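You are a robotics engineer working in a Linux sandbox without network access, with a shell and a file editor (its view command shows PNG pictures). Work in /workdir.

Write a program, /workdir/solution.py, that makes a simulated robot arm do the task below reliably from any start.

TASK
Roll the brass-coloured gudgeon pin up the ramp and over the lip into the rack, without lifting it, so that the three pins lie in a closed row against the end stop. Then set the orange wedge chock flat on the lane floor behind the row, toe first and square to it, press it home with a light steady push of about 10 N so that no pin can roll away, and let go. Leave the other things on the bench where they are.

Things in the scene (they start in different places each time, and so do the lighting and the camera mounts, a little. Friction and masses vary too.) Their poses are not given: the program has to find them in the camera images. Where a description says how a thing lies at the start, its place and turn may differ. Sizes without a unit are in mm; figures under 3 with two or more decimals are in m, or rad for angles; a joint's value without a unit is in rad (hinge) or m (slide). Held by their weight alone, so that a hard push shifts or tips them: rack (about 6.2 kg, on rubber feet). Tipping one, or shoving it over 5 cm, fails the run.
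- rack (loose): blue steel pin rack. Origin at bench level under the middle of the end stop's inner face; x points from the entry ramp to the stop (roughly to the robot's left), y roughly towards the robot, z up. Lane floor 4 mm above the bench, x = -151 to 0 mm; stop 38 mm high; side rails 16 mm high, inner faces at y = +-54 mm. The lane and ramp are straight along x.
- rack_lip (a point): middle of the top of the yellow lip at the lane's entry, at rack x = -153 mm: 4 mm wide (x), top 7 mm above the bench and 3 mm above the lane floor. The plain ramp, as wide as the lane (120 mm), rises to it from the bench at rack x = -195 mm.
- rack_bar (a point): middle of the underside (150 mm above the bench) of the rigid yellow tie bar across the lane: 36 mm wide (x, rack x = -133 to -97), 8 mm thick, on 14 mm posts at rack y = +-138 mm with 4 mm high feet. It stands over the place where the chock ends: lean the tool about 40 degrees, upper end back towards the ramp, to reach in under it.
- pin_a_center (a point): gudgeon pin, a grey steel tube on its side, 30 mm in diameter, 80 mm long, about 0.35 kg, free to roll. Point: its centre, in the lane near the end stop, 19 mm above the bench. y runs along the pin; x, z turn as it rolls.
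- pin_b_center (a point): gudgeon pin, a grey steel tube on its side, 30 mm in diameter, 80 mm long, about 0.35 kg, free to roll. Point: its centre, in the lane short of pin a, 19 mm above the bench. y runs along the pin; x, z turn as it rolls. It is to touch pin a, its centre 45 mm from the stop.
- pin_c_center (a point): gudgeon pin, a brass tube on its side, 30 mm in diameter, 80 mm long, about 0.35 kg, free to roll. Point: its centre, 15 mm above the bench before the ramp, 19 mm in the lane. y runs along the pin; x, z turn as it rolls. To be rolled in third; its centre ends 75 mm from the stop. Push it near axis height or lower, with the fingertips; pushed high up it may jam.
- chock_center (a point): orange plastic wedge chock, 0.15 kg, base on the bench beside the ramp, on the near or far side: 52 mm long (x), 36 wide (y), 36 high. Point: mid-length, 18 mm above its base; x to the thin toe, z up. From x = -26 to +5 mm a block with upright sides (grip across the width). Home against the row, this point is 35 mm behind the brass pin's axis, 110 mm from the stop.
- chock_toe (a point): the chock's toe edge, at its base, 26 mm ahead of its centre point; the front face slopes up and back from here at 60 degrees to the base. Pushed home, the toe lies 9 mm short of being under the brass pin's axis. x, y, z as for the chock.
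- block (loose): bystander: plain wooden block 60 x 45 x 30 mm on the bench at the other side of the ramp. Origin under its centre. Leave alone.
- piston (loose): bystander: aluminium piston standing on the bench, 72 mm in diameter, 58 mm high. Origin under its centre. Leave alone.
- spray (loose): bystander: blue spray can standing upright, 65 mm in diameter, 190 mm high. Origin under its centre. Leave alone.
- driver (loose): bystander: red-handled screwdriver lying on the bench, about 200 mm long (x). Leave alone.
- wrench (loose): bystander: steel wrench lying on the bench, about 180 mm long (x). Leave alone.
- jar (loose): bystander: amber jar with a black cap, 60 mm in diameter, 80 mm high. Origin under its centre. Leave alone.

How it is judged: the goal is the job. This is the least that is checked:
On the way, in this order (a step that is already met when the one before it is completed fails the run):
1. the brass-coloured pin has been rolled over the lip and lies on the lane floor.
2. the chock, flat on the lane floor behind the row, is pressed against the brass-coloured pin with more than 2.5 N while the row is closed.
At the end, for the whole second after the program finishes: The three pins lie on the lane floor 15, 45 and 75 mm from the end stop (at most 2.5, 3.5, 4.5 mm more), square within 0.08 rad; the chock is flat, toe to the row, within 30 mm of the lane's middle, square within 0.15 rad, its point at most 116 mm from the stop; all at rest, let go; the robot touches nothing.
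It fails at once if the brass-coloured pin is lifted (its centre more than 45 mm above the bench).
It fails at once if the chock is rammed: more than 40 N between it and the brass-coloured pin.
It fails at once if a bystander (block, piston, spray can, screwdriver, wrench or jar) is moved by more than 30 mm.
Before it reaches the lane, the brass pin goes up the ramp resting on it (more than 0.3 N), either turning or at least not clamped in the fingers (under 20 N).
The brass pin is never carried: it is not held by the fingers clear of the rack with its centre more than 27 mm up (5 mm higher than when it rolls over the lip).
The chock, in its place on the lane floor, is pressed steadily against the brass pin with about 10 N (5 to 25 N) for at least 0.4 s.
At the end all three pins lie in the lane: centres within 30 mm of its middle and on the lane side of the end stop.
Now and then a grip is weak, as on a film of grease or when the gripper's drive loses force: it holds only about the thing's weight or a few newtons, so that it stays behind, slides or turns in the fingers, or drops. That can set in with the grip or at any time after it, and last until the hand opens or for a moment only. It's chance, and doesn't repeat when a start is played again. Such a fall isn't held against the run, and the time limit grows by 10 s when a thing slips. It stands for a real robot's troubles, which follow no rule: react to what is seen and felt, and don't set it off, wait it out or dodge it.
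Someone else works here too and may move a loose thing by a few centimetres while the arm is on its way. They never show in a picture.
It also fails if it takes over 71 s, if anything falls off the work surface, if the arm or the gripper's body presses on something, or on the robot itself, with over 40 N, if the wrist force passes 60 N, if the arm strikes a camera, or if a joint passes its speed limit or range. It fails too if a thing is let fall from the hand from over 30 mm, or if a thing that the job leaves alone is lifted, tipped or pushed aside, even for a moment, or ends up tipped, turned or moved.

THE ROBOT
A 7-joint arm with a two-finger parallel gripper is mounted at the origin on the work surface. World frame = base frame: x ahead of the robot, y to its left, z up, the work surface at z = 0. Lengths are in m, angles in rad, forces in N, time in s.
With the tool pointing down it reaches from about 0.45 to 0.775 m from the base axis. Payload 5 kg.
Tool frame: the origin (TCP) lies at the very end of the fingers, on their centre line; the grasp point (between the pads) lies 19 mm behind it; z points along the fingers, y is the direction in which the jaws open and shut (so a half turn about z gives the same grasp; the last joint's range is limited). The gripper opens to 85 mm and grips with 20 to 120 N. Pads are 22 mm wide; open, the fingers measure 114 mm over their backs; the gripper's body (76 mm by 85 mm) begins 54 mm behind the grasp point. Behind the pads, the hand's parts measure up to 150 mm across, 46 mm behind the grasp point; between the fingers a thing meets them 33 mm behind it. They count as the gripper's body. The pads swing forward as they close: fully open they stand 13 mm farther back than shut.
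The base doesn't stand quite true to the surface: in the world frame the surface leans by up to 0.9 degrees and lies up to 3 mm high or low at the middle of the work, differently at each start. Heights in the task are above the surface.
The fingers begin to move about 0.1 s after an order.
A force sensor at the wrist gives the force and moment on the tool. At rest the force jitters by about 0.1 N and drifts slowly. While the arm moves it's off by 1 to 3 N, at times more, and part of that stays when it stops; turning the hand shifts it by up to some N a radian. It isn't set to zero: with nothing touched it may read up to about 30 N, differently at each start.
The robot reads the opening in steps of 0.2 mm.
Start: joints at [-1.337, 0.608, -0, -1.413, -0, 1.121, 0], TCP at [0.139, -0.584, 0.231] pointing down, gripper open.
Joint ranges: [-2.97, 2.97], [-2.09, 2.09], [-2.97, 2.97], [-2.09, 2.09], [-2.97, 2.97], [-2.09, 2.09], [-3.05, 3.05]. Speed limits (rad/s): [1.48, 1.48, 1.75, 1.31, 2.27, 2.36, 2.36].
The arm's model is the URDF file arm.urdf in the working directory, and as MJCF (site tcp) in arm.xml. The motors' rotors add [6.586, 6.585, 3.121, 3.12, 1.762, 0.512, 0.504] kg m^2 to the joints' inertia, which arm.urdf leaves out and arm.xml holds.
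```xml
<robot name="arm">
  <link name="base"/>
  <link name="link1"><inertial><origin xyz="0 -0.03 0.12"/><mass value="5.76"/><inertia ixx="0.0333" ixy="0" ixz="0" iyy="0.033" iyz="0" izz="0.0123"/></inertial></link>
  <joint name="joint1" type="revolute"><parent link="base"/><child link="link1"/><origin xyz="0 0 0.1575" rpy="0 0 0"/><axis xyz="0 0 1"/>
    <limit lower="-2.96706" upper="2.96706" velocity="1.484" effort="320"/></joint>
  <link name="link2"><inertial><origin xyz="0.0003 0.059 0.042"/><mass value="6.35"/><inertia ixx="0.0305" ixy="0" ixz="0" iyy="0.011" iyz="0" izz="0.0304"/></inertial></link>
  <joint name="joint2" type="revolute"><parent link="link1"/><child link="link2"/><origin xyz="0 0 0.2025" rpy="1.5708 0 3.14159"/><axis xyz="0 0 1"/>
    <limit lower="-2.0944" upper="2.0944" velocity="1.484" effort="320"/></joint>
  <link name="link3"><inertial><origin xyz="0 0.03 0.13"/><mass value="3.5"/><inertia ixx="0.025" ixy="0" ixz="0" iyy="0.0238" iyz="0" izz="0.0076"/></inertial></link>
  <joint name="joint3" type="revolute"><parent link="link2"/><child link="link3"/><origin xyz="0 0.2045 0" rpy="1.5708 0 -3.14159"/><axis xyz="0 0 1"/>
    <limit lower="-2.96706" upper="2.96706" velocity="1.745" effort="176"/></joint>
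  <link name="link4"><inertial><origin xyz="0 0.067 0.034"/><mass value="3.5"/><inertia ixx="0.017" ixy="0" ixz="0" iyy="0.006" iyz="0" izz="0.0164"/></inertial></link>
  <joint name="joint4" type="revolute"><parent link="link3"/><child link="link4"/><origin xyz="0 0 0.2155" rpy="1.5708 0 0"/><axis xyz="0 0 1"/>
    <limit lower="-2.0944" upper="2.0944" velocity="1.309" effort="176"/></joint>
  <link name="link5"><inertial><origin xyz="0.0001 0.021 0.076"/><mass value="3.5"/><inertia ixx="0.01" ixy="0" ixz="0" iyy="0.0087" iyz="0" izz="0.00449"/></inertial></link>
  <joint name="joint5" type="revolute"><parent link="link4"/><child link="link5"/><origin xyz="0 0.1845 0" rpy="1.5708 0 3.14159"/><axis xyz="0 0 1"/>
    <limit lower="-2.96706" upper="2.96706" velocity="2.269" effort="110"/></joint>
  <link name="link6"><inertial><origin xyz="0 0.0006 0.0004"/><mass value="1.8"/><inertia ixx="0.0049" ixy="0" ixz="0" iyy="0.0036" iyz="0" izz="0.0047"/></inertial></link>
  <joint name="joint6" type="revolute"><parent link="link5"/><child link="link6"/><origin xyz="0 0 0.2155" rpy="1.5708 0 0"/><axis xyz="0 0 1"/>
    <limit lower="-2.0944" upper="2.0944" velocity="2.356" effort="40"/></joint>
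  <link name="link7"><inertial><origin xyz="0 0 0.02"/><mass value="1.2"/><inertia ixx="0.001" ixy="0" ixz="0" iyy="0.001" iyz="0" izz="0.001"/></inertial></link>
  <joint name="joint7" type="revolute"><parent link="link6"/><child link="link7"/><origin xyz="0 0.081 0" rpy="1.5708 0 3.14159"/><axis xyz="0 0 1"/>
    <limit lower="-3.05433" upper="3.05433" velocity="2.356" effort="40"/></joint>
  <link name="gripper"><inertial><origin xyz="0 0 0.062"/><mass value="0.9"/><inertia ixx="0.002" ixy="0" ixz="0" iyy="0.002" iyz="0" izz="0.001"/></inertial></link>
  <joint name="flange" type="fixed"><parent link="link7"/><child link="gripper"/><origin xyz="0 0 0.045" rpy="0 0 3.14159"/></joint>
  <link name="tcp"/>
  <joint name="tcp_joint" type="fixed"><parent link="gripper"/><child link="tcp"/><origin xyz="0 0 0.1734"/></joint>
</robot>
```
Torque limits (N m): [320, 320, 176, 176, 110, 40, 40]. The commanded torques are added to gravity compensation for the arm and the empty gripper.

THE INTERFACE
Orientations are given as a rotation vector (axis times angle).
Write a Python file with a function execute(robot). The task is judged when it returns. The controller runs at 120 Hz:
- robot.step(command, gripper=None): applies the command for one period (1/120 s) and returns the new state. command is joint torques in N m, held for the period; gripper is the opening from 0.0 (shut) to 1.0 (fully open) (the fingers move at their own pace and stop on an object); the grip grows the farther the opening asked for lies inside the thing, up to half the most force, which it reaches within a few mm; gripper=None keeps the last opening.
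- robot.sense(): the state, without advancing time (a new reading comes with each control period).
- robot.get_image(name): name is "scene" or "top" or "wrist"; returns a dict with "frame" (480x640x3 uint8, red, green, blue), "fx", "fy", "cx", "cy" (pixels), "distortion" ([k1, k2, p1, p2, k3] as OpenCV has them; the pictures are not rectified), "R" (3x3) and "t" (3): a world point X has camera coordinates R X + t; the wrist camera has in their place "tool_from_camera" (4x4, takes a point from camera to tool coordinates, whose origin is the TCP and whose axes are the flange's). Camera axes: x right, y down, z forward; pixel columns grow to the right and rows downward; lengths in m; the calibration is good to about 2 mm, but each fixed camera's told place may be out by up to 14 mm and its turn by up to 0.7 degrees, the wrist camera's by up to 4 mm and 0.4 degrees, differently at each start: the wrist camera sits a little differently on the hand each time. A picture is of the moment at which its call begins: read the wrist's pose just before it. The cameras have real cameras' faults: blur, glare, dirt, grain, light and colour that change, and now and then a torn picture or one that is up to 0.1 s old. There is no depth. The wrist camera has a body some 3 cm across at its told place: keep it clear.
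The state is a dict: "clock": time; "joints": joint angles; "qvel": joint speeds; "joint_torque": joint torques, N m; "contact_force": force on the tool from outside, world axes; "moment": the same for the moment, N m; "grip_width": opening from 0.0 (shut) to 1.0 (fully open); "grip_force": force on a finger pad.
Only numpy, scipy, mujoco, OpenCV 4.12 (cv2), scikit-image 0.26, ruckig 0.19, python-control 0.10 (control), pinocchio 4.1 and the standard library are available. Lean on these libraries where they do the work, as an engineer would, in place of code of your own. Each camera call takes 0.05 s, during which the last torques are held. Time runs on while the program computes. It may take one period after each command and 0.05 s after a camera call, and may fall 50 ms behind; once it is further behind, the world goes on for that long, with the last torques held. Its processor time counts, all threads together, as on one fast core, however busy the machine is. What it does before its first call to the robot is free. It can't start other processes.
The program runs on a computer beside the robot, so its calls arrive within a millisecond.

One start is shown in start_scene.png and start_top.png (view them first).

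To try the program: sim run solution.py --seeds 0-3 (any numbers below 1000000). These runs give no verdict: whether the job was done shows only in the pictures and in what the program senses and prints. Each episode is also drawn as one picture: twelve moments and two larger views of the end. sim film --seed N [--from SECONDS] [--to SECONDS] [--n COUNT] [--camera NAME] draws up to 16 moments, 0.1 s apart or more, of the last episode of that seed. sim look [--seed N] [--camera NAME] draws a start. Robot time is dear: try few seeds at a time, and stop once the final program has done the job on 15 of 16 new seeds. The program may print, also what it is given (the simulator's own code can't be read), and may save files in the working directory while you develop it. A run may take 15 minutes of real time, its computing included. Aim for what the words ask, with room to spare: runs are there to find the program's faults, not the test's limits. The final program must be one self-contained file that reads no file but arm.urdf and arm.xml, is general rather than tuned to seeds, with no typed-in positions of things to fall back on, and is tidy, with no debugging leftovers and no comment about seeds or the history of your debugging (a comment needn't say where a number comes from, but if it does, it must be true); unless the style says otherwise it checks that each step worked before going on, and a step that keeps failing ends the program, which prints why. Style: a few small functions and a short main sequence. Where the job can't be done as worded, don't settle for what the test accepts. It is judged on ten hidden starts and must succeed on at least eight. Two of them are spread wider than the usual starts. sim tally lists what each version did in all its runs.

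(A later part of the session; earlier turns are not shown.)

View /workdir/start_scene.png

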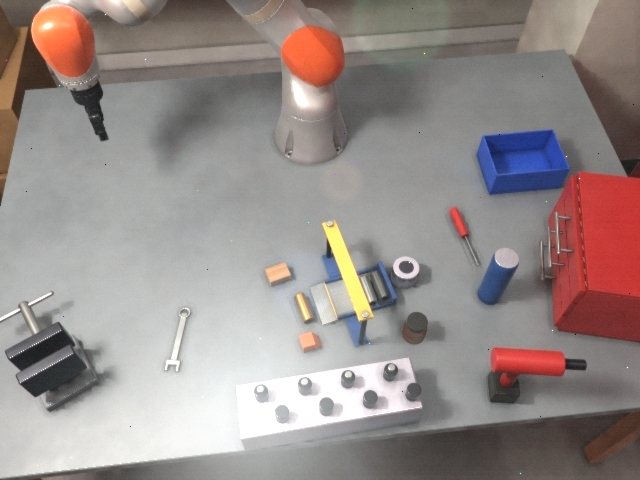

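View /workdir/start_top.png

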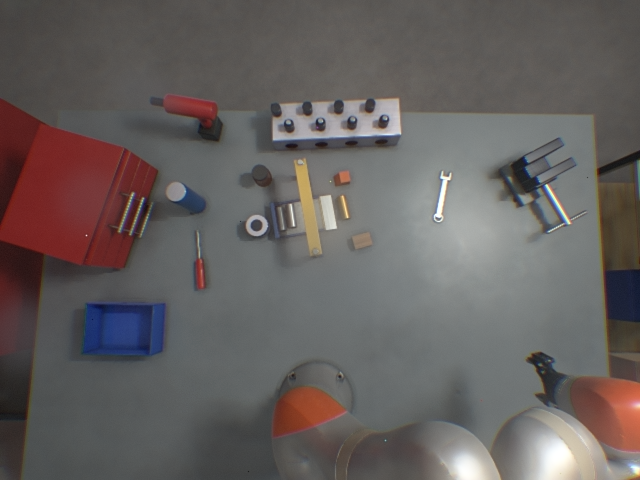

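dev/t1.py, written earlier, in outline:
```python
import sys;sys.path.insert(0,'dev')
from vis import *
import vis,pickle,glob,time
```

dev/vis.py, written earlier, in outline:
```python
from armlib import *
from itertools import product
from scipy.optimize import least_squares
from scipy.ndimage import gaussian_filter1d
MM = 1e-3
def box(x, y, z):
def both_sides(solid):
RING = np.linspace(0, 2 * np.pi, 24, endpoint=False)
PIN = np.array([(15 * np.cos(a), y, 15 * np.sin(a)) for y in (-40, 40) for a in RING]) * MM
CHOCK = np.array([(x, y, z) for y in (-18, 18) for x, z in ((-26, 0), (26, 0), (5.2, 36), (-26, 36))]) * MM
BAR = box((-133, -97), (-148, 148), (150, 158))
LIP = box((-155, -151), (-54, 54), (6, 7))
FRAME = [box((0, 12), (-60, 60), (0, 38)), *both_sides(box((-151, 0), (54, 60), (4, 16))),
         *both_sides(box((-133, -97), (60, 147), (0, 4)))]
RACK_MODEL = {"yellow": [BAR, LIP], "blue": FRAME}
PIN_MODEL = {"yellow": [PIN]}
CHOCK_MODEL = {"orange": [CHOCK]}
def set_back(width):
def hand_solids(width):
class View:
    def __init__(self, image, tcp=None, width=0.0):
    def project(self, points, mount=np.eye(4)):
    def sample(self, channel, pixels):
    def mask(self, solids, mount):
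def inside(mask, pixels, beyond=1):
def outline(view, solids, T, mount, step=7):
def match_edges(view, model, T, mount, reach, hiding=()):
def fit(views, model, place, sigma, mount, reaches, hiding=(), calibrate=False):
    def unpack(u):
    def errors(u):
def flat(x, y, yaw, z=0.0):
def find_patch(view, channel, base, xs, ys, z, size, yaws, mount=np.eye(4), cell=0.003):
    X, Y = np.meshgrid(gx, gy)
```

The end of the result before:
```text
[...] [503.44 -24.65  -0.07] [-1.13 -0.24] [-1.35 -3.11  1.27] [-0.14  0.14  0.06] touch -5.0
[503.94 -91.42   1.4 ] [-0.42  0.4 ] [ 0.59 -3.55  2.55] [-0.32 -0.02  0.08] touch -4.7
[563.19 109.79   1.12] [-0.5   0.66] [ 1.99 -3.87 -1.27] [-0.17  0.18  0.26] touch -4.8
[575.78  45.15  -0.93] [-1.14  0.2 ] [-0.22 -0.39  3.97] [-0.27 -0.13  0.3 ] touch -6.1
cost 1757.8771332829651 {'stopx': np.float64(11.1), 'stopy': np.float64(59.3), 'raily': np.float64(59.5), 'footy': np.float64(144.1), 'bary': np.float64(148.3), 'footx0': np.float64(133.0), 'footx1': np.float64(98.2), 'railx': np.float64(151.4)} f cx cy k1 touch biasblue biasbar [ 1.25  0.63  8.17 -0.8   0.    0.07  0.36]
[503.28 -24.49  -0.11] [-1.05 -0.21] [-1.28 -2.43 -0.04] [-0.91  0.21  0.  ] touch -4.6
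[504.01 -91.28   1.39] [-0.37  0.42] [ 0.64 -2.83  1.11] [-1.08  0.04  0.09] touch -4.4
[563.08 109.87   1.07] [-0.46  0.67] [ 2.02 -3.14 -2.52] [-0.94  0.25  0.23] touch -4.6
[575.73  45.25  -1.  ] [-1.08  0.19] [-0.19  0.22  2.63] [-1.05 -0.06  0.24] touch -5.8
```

```bash
cd /workdir; cat > dev/t5.py <<'E'
import sys;sys.path.insert(0,'dev')
from t1 import *
import matplotlib; matplotlib.use('Agg'); import matplotlib.pyplot as plt
class R:
    def sense(s):return {'joints':np.zeros(7),'contact_force':np.zeros(3)}
a=Arm(R());fig,ax=plt.subplots(2,2,figsize=(16,10))
for x,f in zip(ax.ravel(),sorted(glob.glob('data/p2*'))):
    D,r0,L=pickle.load(open(f,'rb'));L=L[-260:];z=[a.fk(l[8:15])[2,3]*1e3 for l in L]
    print(apply(D[-1]['touch'],[.011,0,-set_back(.045)])*1e3)
    x.plot(z,L[:,22:25]-L[0,22:25],'.-');x.set_xlim(-1,12)
plt.savefig('pl.png')
E
python dev/t5.py; sim film --seed 10 --from 13.4 --to 14.6 --n 4 --camera wrist
```

View /workdir/pl.png

View /workdir/pics/film_10_10.png

```text
[ 586.23 -277.59    0.19]
[ 510.03 -360.7    -1.4 ]
[ 546.32 -165.45   -1.28]
[ 576.31 -235.47   -1.55]
picture: /workdir/pics/part_0_10.png
```

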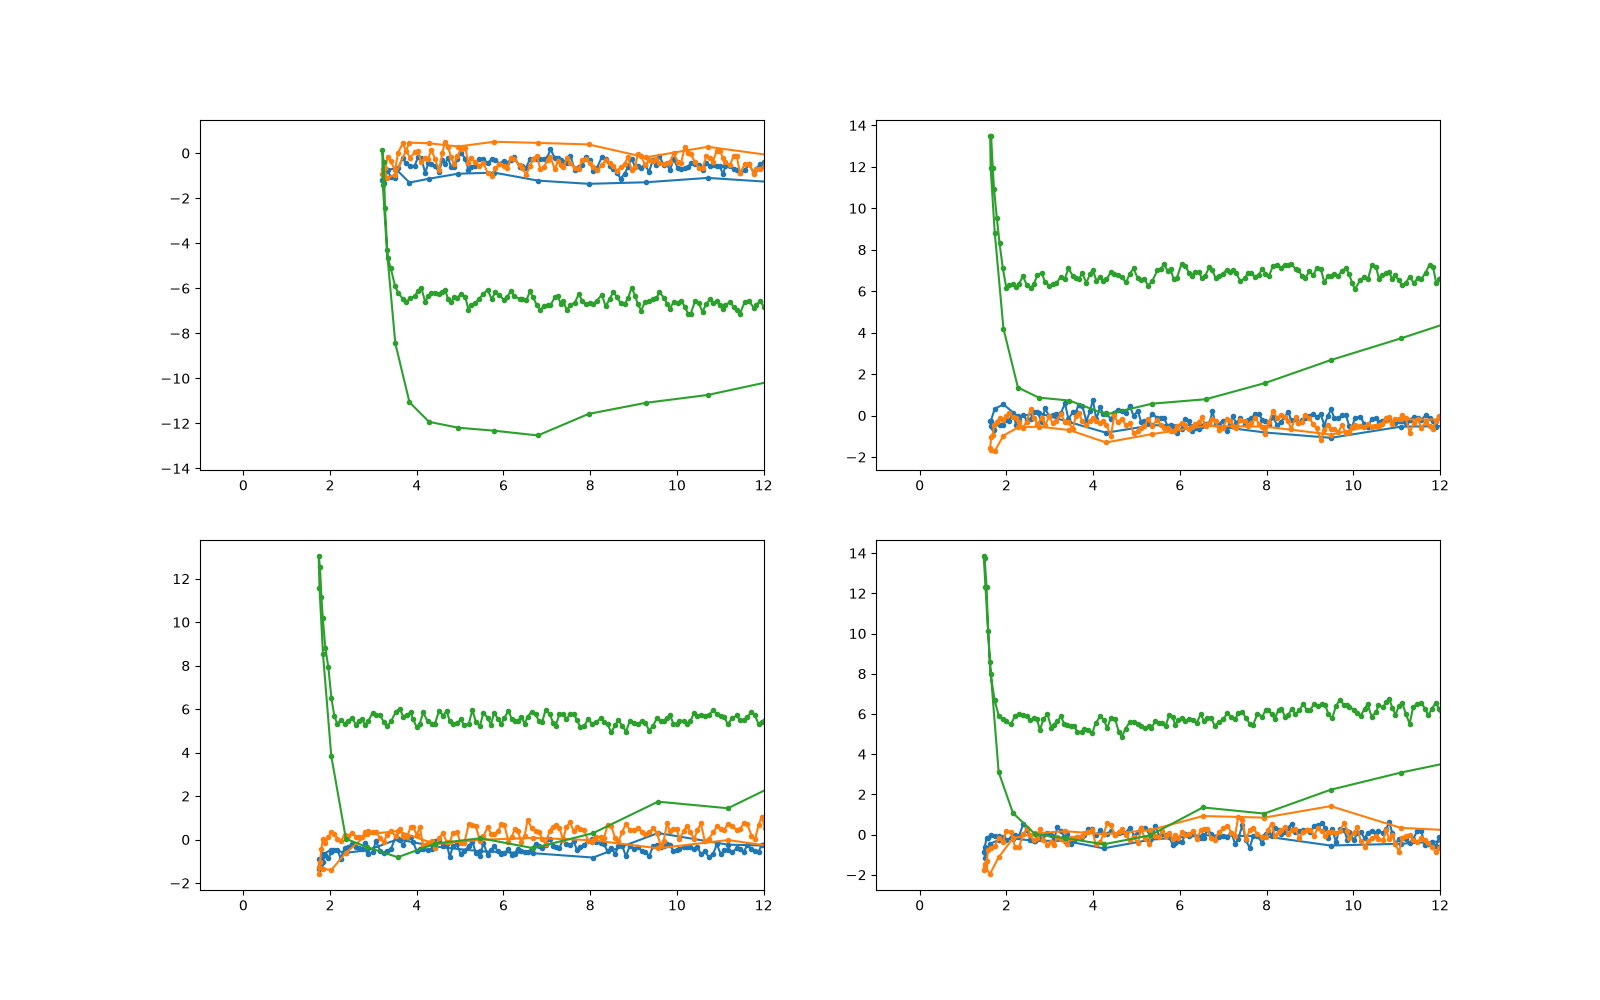

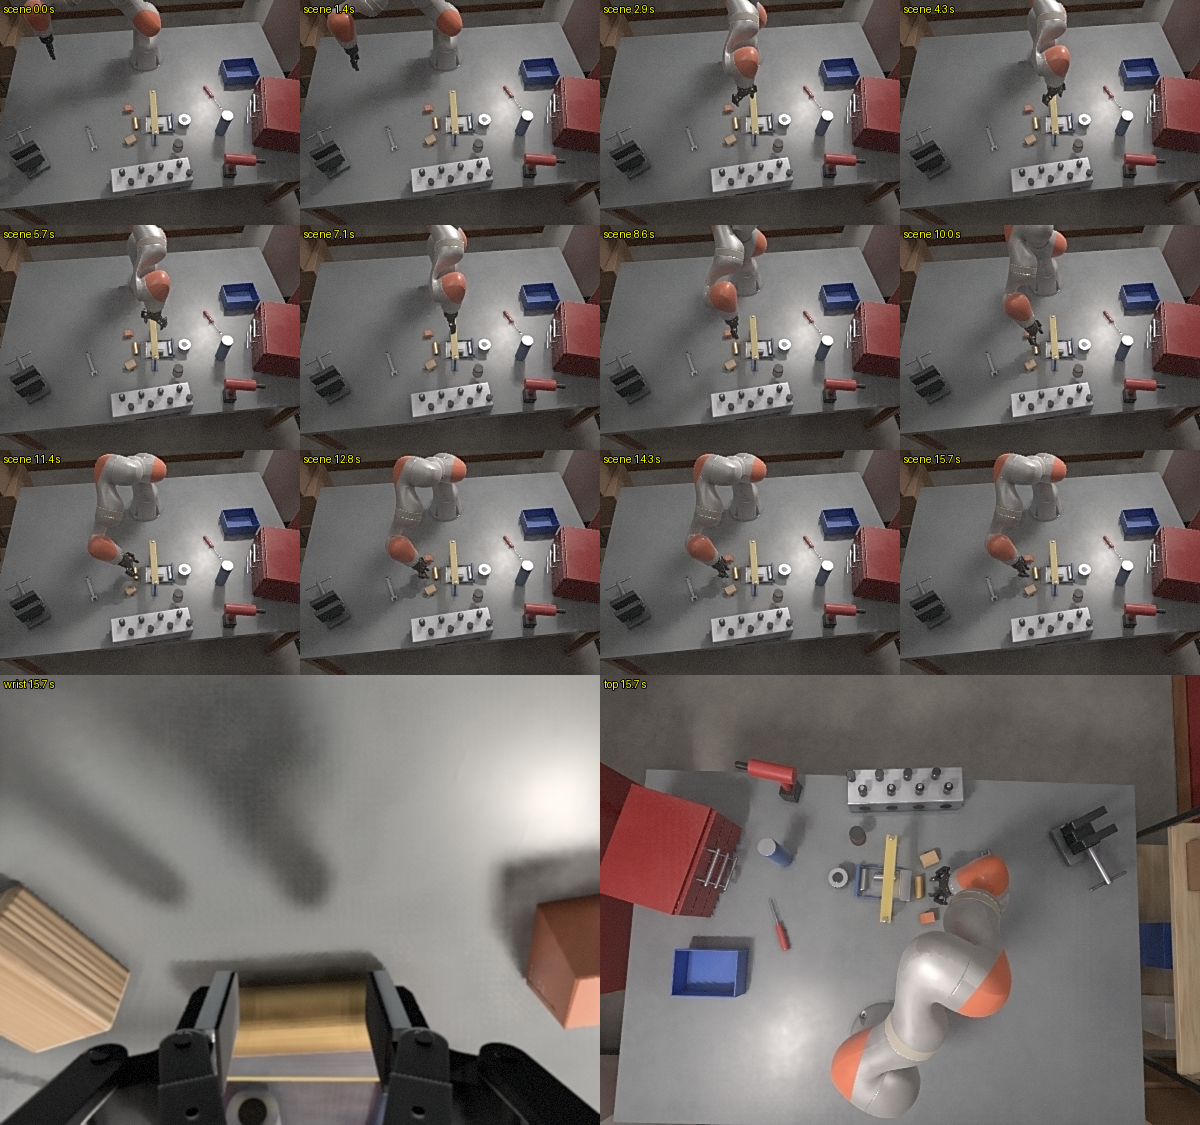

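```bash
cd /workdir; cat > dev/p3.py <<'E'
import sys; sys.path.insert(0,'/workdir/dev')
from vis import *
def execute(robot):
    a=Arm(robot);a.wait(.1);a.opening=45/85
    rack=flat(.57578,.04515,1.5184)
    def touch(x,y,z,lean,d=(0,0,-1),n=.03):
        d=np.array(d,float);p=np.array([x,y,z])
        a.move(rack@tool(*p,lean));a.wait(.2);a.zero=a.raw_force.copy();s=0
        while -a.force@rack[:3,:3]@d<3 and s<n:
            s+=.012*DT;a.tick(a.ik(rack@tool(*(p+s*d),lean),a.q))
        print('lean',lean,'tcp',np.round(apply(np.linalg.inv(rack),a.tcp[:3,3])*1e3,2),'world',np.round(a.tcp[:3,3]*1e3,2),round(s,3))
        a.move(rack@tool(*p,lean))
    a.run([a.q,a.ik(rack@tool(-.115,0,.23),np.array([0,.6,0,-1.4,0,1.1,2]))],1)
    touch(-.115,0,.168,0)
    a.move(rack@tool(-.16,0,.17));touch(-.155,0,.147,0,(1,0,0))
    a.move(rack@tool(-.28,0,.1));touch(-.28,0,.01,0);touch(-.28,0,.012,.35);touch(-.28,0,.015,.7)
    a.move(rack@tool(-.28,0,.06,.7));a.move(rack@tool(-.13,0,.06,.7));touch(-.12,0,.02,.7)
    touch(-.125,0,.012,.7,(-1,0,0))
    a.move(rack@tool(-.13,0,.06,.7))
E
sim run dev/p3.py --seeds 72
```

```text
seed 72: ran (19.45 s)
  peaks (forces smoothed over 0.04 s; joint_speed as a share of its limit): {'wrist_N': 8.02, 'joint_speed': 0.75}
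  printed:
    lean 0 tcp [-1.1500e+02 -2.0000e-02  1.5713e+02] world [569.77 -69.69 157.13] 0.011
    lean 0 tcp [-1.4129e+02 -3.0000e-02  1.4700e+02] world [568.41 -95.95 147.  ] 0.014
    lean 0 tcp [-2.8001e+02  2.0000e-02 -1.9100e+00] world [ 561.1  -234.48   -1.91] 0.012
    lean 0.35 tcp [-2.7992e+02 -7.0000e-02  7.8000e-01] world [ 561.19 -234.39    0.78] 0.011
    lean 0.7 tcp [-2.7995e+02  8.0000e-02  3.6100e+00] world [ 561.04 -234.41    3.61] 0.011
    lean 0.7 tcp [-1.1992e+02  1.0000e-02  8.7900e+00] world [569.49 -74.61   8.79] 0.011
    lean 0.7 tcp [-1.4278e+02  6.0000e-02  1.2270e+01] world [568.25 -97.43  12.27] 0.018
seed 72 drawn, picture: /workdir/pics/film_11_72.png
1 run
```

```bash
cd /workdir; cat > dev/t6.py <<'E'
import sys;sys.path.insert(0,'dev')
from t1 import *
class R:
    def sense(s):return {'joints':np.zeros(7),'contact_force':np.zeros(3)}
a=Arm(R());S=[]
for k,f in enumerate(sorted(glob.glob('data/p2*'))):
    D,r0,L=pickle.load(open(f,'rb'))
    V=[View(d,d['tcp'],d['w']) for d in D[2:9]]
    Q=[a.ik(d['tcp'],np.array([0,.6,0,-1.4,0.3,1.1,1.5])) for d in D[2:9]]
    r1,M,q=fit(V[:1],RACK_MODEL,lambda p:r0@flat(*p),[.03,.03,.1],np.eye(4),(40,20,8))
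    T,M,q=fit(V,RACK_MODEL,lambda p:r1@pose(p[:3],p[3:]),[.01,.01,.003,.01,.01,.05],np.eye(4),(24,12,6,5,5),calibrate=True)
    S.append((V,[m for m,_ in vis.LAST[0]],T,M,apply(D[-1]['touch'],[.011,0,-set_back(.045)]),Q,D[2]['tool_from_camera']))
free=[('stopx',0,12,lambda P:P[:,0]>0.001),('stopy',1,60,lambda P:P[:,0]>=0),('raily',1,60,lambda P:(P[:,0]<0)),('footy',1,147,None),('bary',1,148,None),
('footx0',0,133,lambda P:P[:,2]<.01),('footx1',0,97,lambda P:P[:,2]<.01),('railx',0,151,lambda P:abs(P[:,1])>.0539)]
N=len(free)+15
def run(intr,joint,bar):
  def res(u):
    g=u[:len(free)];fs,cx,cy,k1,bx,bb,by,bz=u[len(free):len(free)+8];dq=np.radians(u[len(free)+8:N]);out=[]
    for i,(V,Ms,T,M,tip,Q,C) in enumerate(S):
        p=u[N+12*i:][:12]*1e-3;T2=T@pose(p[:3],p[3:6]);M2=M@pose(p[6:9],p[9:])
        for v,m,q in zip(V,Ms,Q):
            P=m[:,:3].copy();yel=(m[:,2]>.1)
            for (n,ax,val,fl),d in zip(free,g):
                s=abs(abs(m[:,ax])-val*1e-3)<1e-7
                if fl:s&=fl(m)
                P[s,ax]+=np.sign(P[s,ax])*d*1e-3
            P[yel]+=[bx*1e-3,0,bz*1e-3]
            c=apply(np.linalg.inv(a.fk(q+dq)@C@M2)@T2,P);n=c[:,:2]/c[:,2:]
            n=n*(1+k1*.01*(n**2).sum(1))[:,None]
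            px=n*v.K[0,0]*(1+fs*.01)+v.K[:2,2]+[cx,cy]
            out.append(((px-m[:,5:])*m[:,3:5]).sum(1)+np.where(yel,by,bb))
    out.append(np.array([fs,cx,cy,k1])*(0.3 if intr else 300));out.append(np.array([bx,bz])*(.01 if bar else 300));out.append(np.degrees(dq)*(1 if joint else 3000))
    return np.concatenate(out)
  r=least_squares(res,np.zeros(N+48),loss='soft_l1',f_scale=.5,max_nfev=30);u=r.x
  print('cost',r.cost,[round(float(f[2]+d),1) for f,d in zip(free,u)],'f cx cy k1 bx biasblue biasbar bz',u[len(free):len(free)+8],u[len(free)+8:N])
  for i,(V,Ms,T,M,tip,Q,C) in enumerate(S):
    p=u[N+12*i:][:12]*1e-3;T2=T@pose(p[:3],p[3:6]);M2=M@pose(p[6:9],p[9:])
    print(T2[:3,3]*1e3,np.degrees(T2[2,:2]),M2[:3,3]*1e3,np.degrees(rotvec(M2[:3,:3])),'touch %.1f'%(apply(np.linalg.inv(T2),tip)[2]*1e3))
run(0,0,1);run(0,1,0);run(1,1,1)
E
OMP_NUM_THREADS=1 python dev/t6.py
```

```text
cost 1789.6168087071771 [11.8, 59.2, 59.5, 143.7, 147.9, 132.7, 97.9, 151.3] f cx cy k1 bx biasblue biasbar bz [ 0.    0.    0.   -0.   -1.36  0.16  0.33 -1.22] [ 0.  0.  0. -0. -0.  0. -0.]
[503.37 -24.86  -2.02] [-1.76 -0.26] [-1.31 -2.73  4.  ] [ 0.02  0.14 -0.03] touch -6.0
[503.9  -91.6   -0.46] [-1.06  0.38] [ 0.55 -3.04  5.24] [-0.15 -0.01  0.05] touch -5.8
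[562.96 109.58  -0.83] [-1.15  0.63] [ 1.96 -3.37  1.45] [-0.    0.2   0.17] touch -6.0
[575.68  44.9   -2.93] [-1.78  0.16] [-0.25  0.06  6.75] [-0.11 -0.11  0.2 ] touch -7.3
cost 1856.2972408930063 [12.4, 59.6, 60.0, 145.1, 148.5, 132.8, 97.6, 151.3] f cx cy k1 bx biasblue biasbar bz [ 0.    0.    0.   -0.   -0.    0.06  0.42 -0.  ] [-0.   -0.05  0.29  0.09 -0.02 -0.02 -0.  ]
[504.99 -22.26   0.77] [-1.14 -0.45] [-1.56 -2.82  1.57] [-0.08  0.18 -0.01] touch -5.9
[506.01 -89.2    2.41] [-0.42  0.19] [ 0.54 -3.08  2.71] [-0.24 -0.01  0.09] touch -5.7
[564.27 112.86   2.52] [-0.43  0.43] [ 2.01 -3.47 -1.31] [-0.12  0.19  0.19] touch -5.9
[576.99  48.07   0.41] [-1.06 -0.05] [-0.36  0.05  4.03] [-0.21 -0.09  0.17] touch -7.2
cost 1674.3715784811343 [10.3, 58.9, 59.1, 142.8, 147.6, 132.9, 98.3, 151.4] f cx cy k1 bx biasblue biasbar bz [ 2.18  0.28  5.87  0.3  -1.4   0.16  0.28 -0.96] [-0.    0.48  0.11  0.17 -0.05  0.03  0.01]
[502.23 -23.39  -5.06] [-1.39 -0.  ] [-1.3  -2.7  -0.72] [-0.61  0.17 -0.  ] touch -1.3
[503.29 -90.05  -3.37] [-0.78  0.67] [ 0.67 -2.88  0.25] [-0.75 -0.01  0.14] touch -1.5
[561.9  110.81  -3.47] [-0.99  1.01] [ 2.11 -3.04 -3.92] [-0.62  0.19  0.32] touch -2.6
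[574.62  46.31  -5.81] [-1.57  0.48] [-0.23  0.26  1.49] [-0.73 -0.09  0.26] touch -3.3
```

```bash
cd /workdir; cat > dev/t7.py <<'E'
import sys;sys.path.insert(0,'dev')
from t1 import *
for k,f in enumerate(sorted(glob.glob('data/p2*'))):
    D,r0,L=pickle.load(open(f,'rb'))
    V=[View(d,d['tcp'],d['w']) for d in D[2:9]]
    r1,M,q=fit(V[:1],RACK_MODEL,lambda p:r0@flat(*p),[.03,.03,.1],np.eye(4),(40,20,8))
    T,M,q=fit(V,RACK_MODEL,lambda p:r1@pose(p[:3],p[3:]),[.01,.01,.003,.01,.01,.05],np.eye(4),(24,12,6,5,5),calibrate=True)
    print(f,np.degrees(T[2,:2]),D[-1]['touch'][2,3]*1e3)
    s,x,y,yaw=find_patch(V[3],'yellow',T,(-.3,-.2),(-.05,.05),.015,(.03,.08),np.arange(-.4,.41,.1),M)
    P,_,q=fit(V,PIN_MODEL,lambda p:T@flat(x+p[0],y+p[1],yaw+p[2],.015+p[3]),[.01,.01,.1,.01],M,(20,10,5,5))
    print(' pin',s,q,(np.linalg.inv(T)@P)[:3,3]*1e3,P[2,3]*1e3-15,np.median(abs(vis.LAST[1])))
    s,x,y,yaw=find_patch(V[3],'not_wood',T,(-.3,-.17),(-.16,.16),.025,(.045,.04),[0],M)
    P,_,q=fit(V,CHOCK_MODEL,lambda p:T@flat(x+p[0],y+p[1],yaw+p[2],p[3]),[.01,.01,.3,.01],M,(30,20,10,5,5))
    print(' chock',s,q,(np.linalg.inv(T)@P)[:3,3]*1e3,P[2,3]*1e3,np.median(abs(vis.LAST[1])))
E
OMP_NUM_THREADS=1 python dev/t7.py
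```

```text
data/p2_0.499_-0.011.pkl [-1.13 -0.13] 3.2356422707423285
 pin 0.30238714814186096 0.9654427645788337 [-223.67    4.96   11.22] 0.5516801977682597 0.5686780041313726
 chock 0.21071580052375793 0.9819004524886877 [-243.   -104.18   -2.95] 1.9993143442470842 0.4307356743228102
data/p2_0.510_-0.080.pkl [-0.42  0.43] 1.6467824289115307
 pin 0.293997585773468 0.9825708061002179 [-220.72   -5.76   10.75] -1.2267912984830627 0.4450393253682643
 chock 0.2167549729347229 0.9887005649717514 [-256.57 -119.34   -3.96] -1.5214189479489 0.38862331180382587
data/p2_0.561_0.115.pkl [-0.52  0.69] 1.7674492161363076
 pin 0.3134966790676117 0.9820224719101124 [-224.84    4.93   10.55] -1.1541723697720236 0.5002811811045679
 chock 0.1825181096792221 0.954248366013072 [-261.48  117.15   -4.14] 0.839075389694754 0.43692521836271697
data/p2_0.591_0.045.pkl [-1.12  0.18] 1.496211509061457
 pin 0.3261876702308655 0.9491150442477876 [-223.14   -1.14   10.42] -1.1248830084618664 0.6684707669749992
 chock 0.2483142763376236 0.9652777777777778 [-212.04 -120.36   -3.51] -0.6520963341785927 0.6647595366399908
```

```bash
cd /workdir; cat > dev/t8.py <<'E'
import sys;sys.path.insert(0,'dev')
from t1 import *
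S=[]
for k,f in enumerate(sorted(glob.glob('data/p2*'))):
    D,r0,L=pickle.load(open(f,'rb'))
    V=[View(d,d['tcp'],d['w']) for d in D[2:9]]
    r1,M,q=fit(V[:1],RACK_MODEL,lambda p:r0@flat(*p),[.03,.03,.1],np.eye(4),(40,20,8))
    T,M,q=fit(V,RACK_MODEL,lambda p:r1@pose(p[:3],p[3:]),[.01,.01,.003,.01,.01,.05],np.eye(4),(24,12,6,5,5),calibrate=True)
    Ms=[m for m,_ in vis.LAST[0]]
    # triangulate each straight edge of the model on its own
    from collections import defaultdict
    G=defaultdict(list)
    for v,m in zip(V,Ms):
        for r in m:
            p=r[:3]*1e3;i=np.abs(p-np.round(p))<1e-6
            if i.sum()==2 and i[2]: G[tuple(int(round(c)) if j else None for c,j in zip(p,i))].append((v,r))
    print(f)
    for key in sorted(G,key=str):
        g=G[key]
        if len(g)<35:continue
        ax=0 if key[0] is not None else 1
        def res(u):
            d=np.zeros(3);d[ax]=u[0];d[2]=u[1]
            return np.r_[[(v.project(apply(T,[r[:3]+d*1e-3]),M)[0]-r[5:])@r[3:5] for v,r in g],.2*u]
        print('  ',key,len(g),least_squares(res,[0,0],loss='soft_l1').x)
    if k==2:
        v=V[6];im=v.frame[150:450,20:620,::-1].copy();im=cv2.resize(im,None,fx=3,fy=3,interpolation=cv2.INTER_CUBIC)
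        v=V[4];im2=v.frame[100:400,40:640,::-1].copy();im2=cv2.resize(im2,None,fx=3,fy=3,interpolation=cv2.INTER_CUBIC)
        cv2.imwrite('m.png',np.vstack([im,im2]))
E
OMP_NUM_THREADS=1 python dev/t8.py | tail -48
```

View /workdir/m.png

```text
   (-133, None, 150) 179 [-0.36 -0.06]
   (-151, None, 7) 150 [0.33 0.03]
   (-155, None, 6) 132 [-0.24  0.37]
   (-155, None, 7) 40 [-0.35  1.95]
   (-97, None, 158) 183 [0.2  0.06]
   (-97, None, 4) 171 [-0.   -0.56]
   (12, None, 38) 119 [ 0.15 -0.16]
   (None, -54, 4) 83 [-3.28 -3.15]
   (None, -60, 16) 85 [-0.17 -0.47]
   (None, 54, 4) 65 [ 2.96 -5.82]
   (None, 60, 16) 66 [ 0.4  -0.81]
data/p2_0.510_-0.080.pkl
   (-133, None, 0) 242 [-0.14  0.78]
   (-133, None, 150) 180 [-0.25  0.14]
   (-151, None, 7) 150 [ 0.31 -0.1 ]
   (-155, None, 6) 132 [-0.11  0.14]
   (-155, None, 7) 40 [-0.38  1.15]
   (-97, None, 158) 181 [ 0.24 -0.24]
   (-97, None, 4) 170 [ 0.16 -0.79]
   (12, None, 38) 119 [ 0.44 -0.08]
   (None, -54, 4) 94 [-1.89 -0.71]
   (None, -60, 16) 84 [-0.1  -0.63]
   (None, 54, 4) 75 [ 2.47 -5.13]
   (None, 60, 16) 66 [ 0.72 -1.61]
data/p2_0.561_0.115.pkl
   (-133, None, 0) 247 [-0.23  0.57]
   (-133, None, 150) 185 [-0.19 -0.13]
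   (-151, None, 7) 140 [ 0.69 -0.14]
   (-155, None, 6) 138 [-0.32  0.12]
   (-97, None, 158) 176 [ 0.2  -0.11]
   (-97, None, 4) 166 [ 0.3  -0.82]
   (12, None, 38) 113 [ 1.12 -0.88]
   (None, -54, 4) 87 [-1.17  0.82]
   (None, -60, 16) 78 [-0.57 -1.08]
   (None, 54, 4) 73 [0.53 3.66]
   (None, 60, 16) 61 [ 0.56 -1.43]
data/p2_0.591_0.045.pkl
   (-133, None, 0) 243 [-0.28  1.27]
   (-133, None, 150) 178 [-0.18 -0.08]
   (-151, None, 7) 161 [ 0.6  -0.38]
   (-155, None, 6) 162 [-0.41  0.34]
   (-97, None, 158) 170 [ 0.51 -0.49]
   (-97, None, 4) 159 [ 0.2  -0.69]
   (12, None, 38) 119 [ 0.87 -0.56]
   (None, -54, 4) 83 [-1.    3.87]
   (None, -60, 16) 79 [-0.05 -0.28]
   (None, 54, 4) 81 [ 0.61 -0.46]
   (None, 60, 16) 68 [ 0.67 -1.1 ]
```

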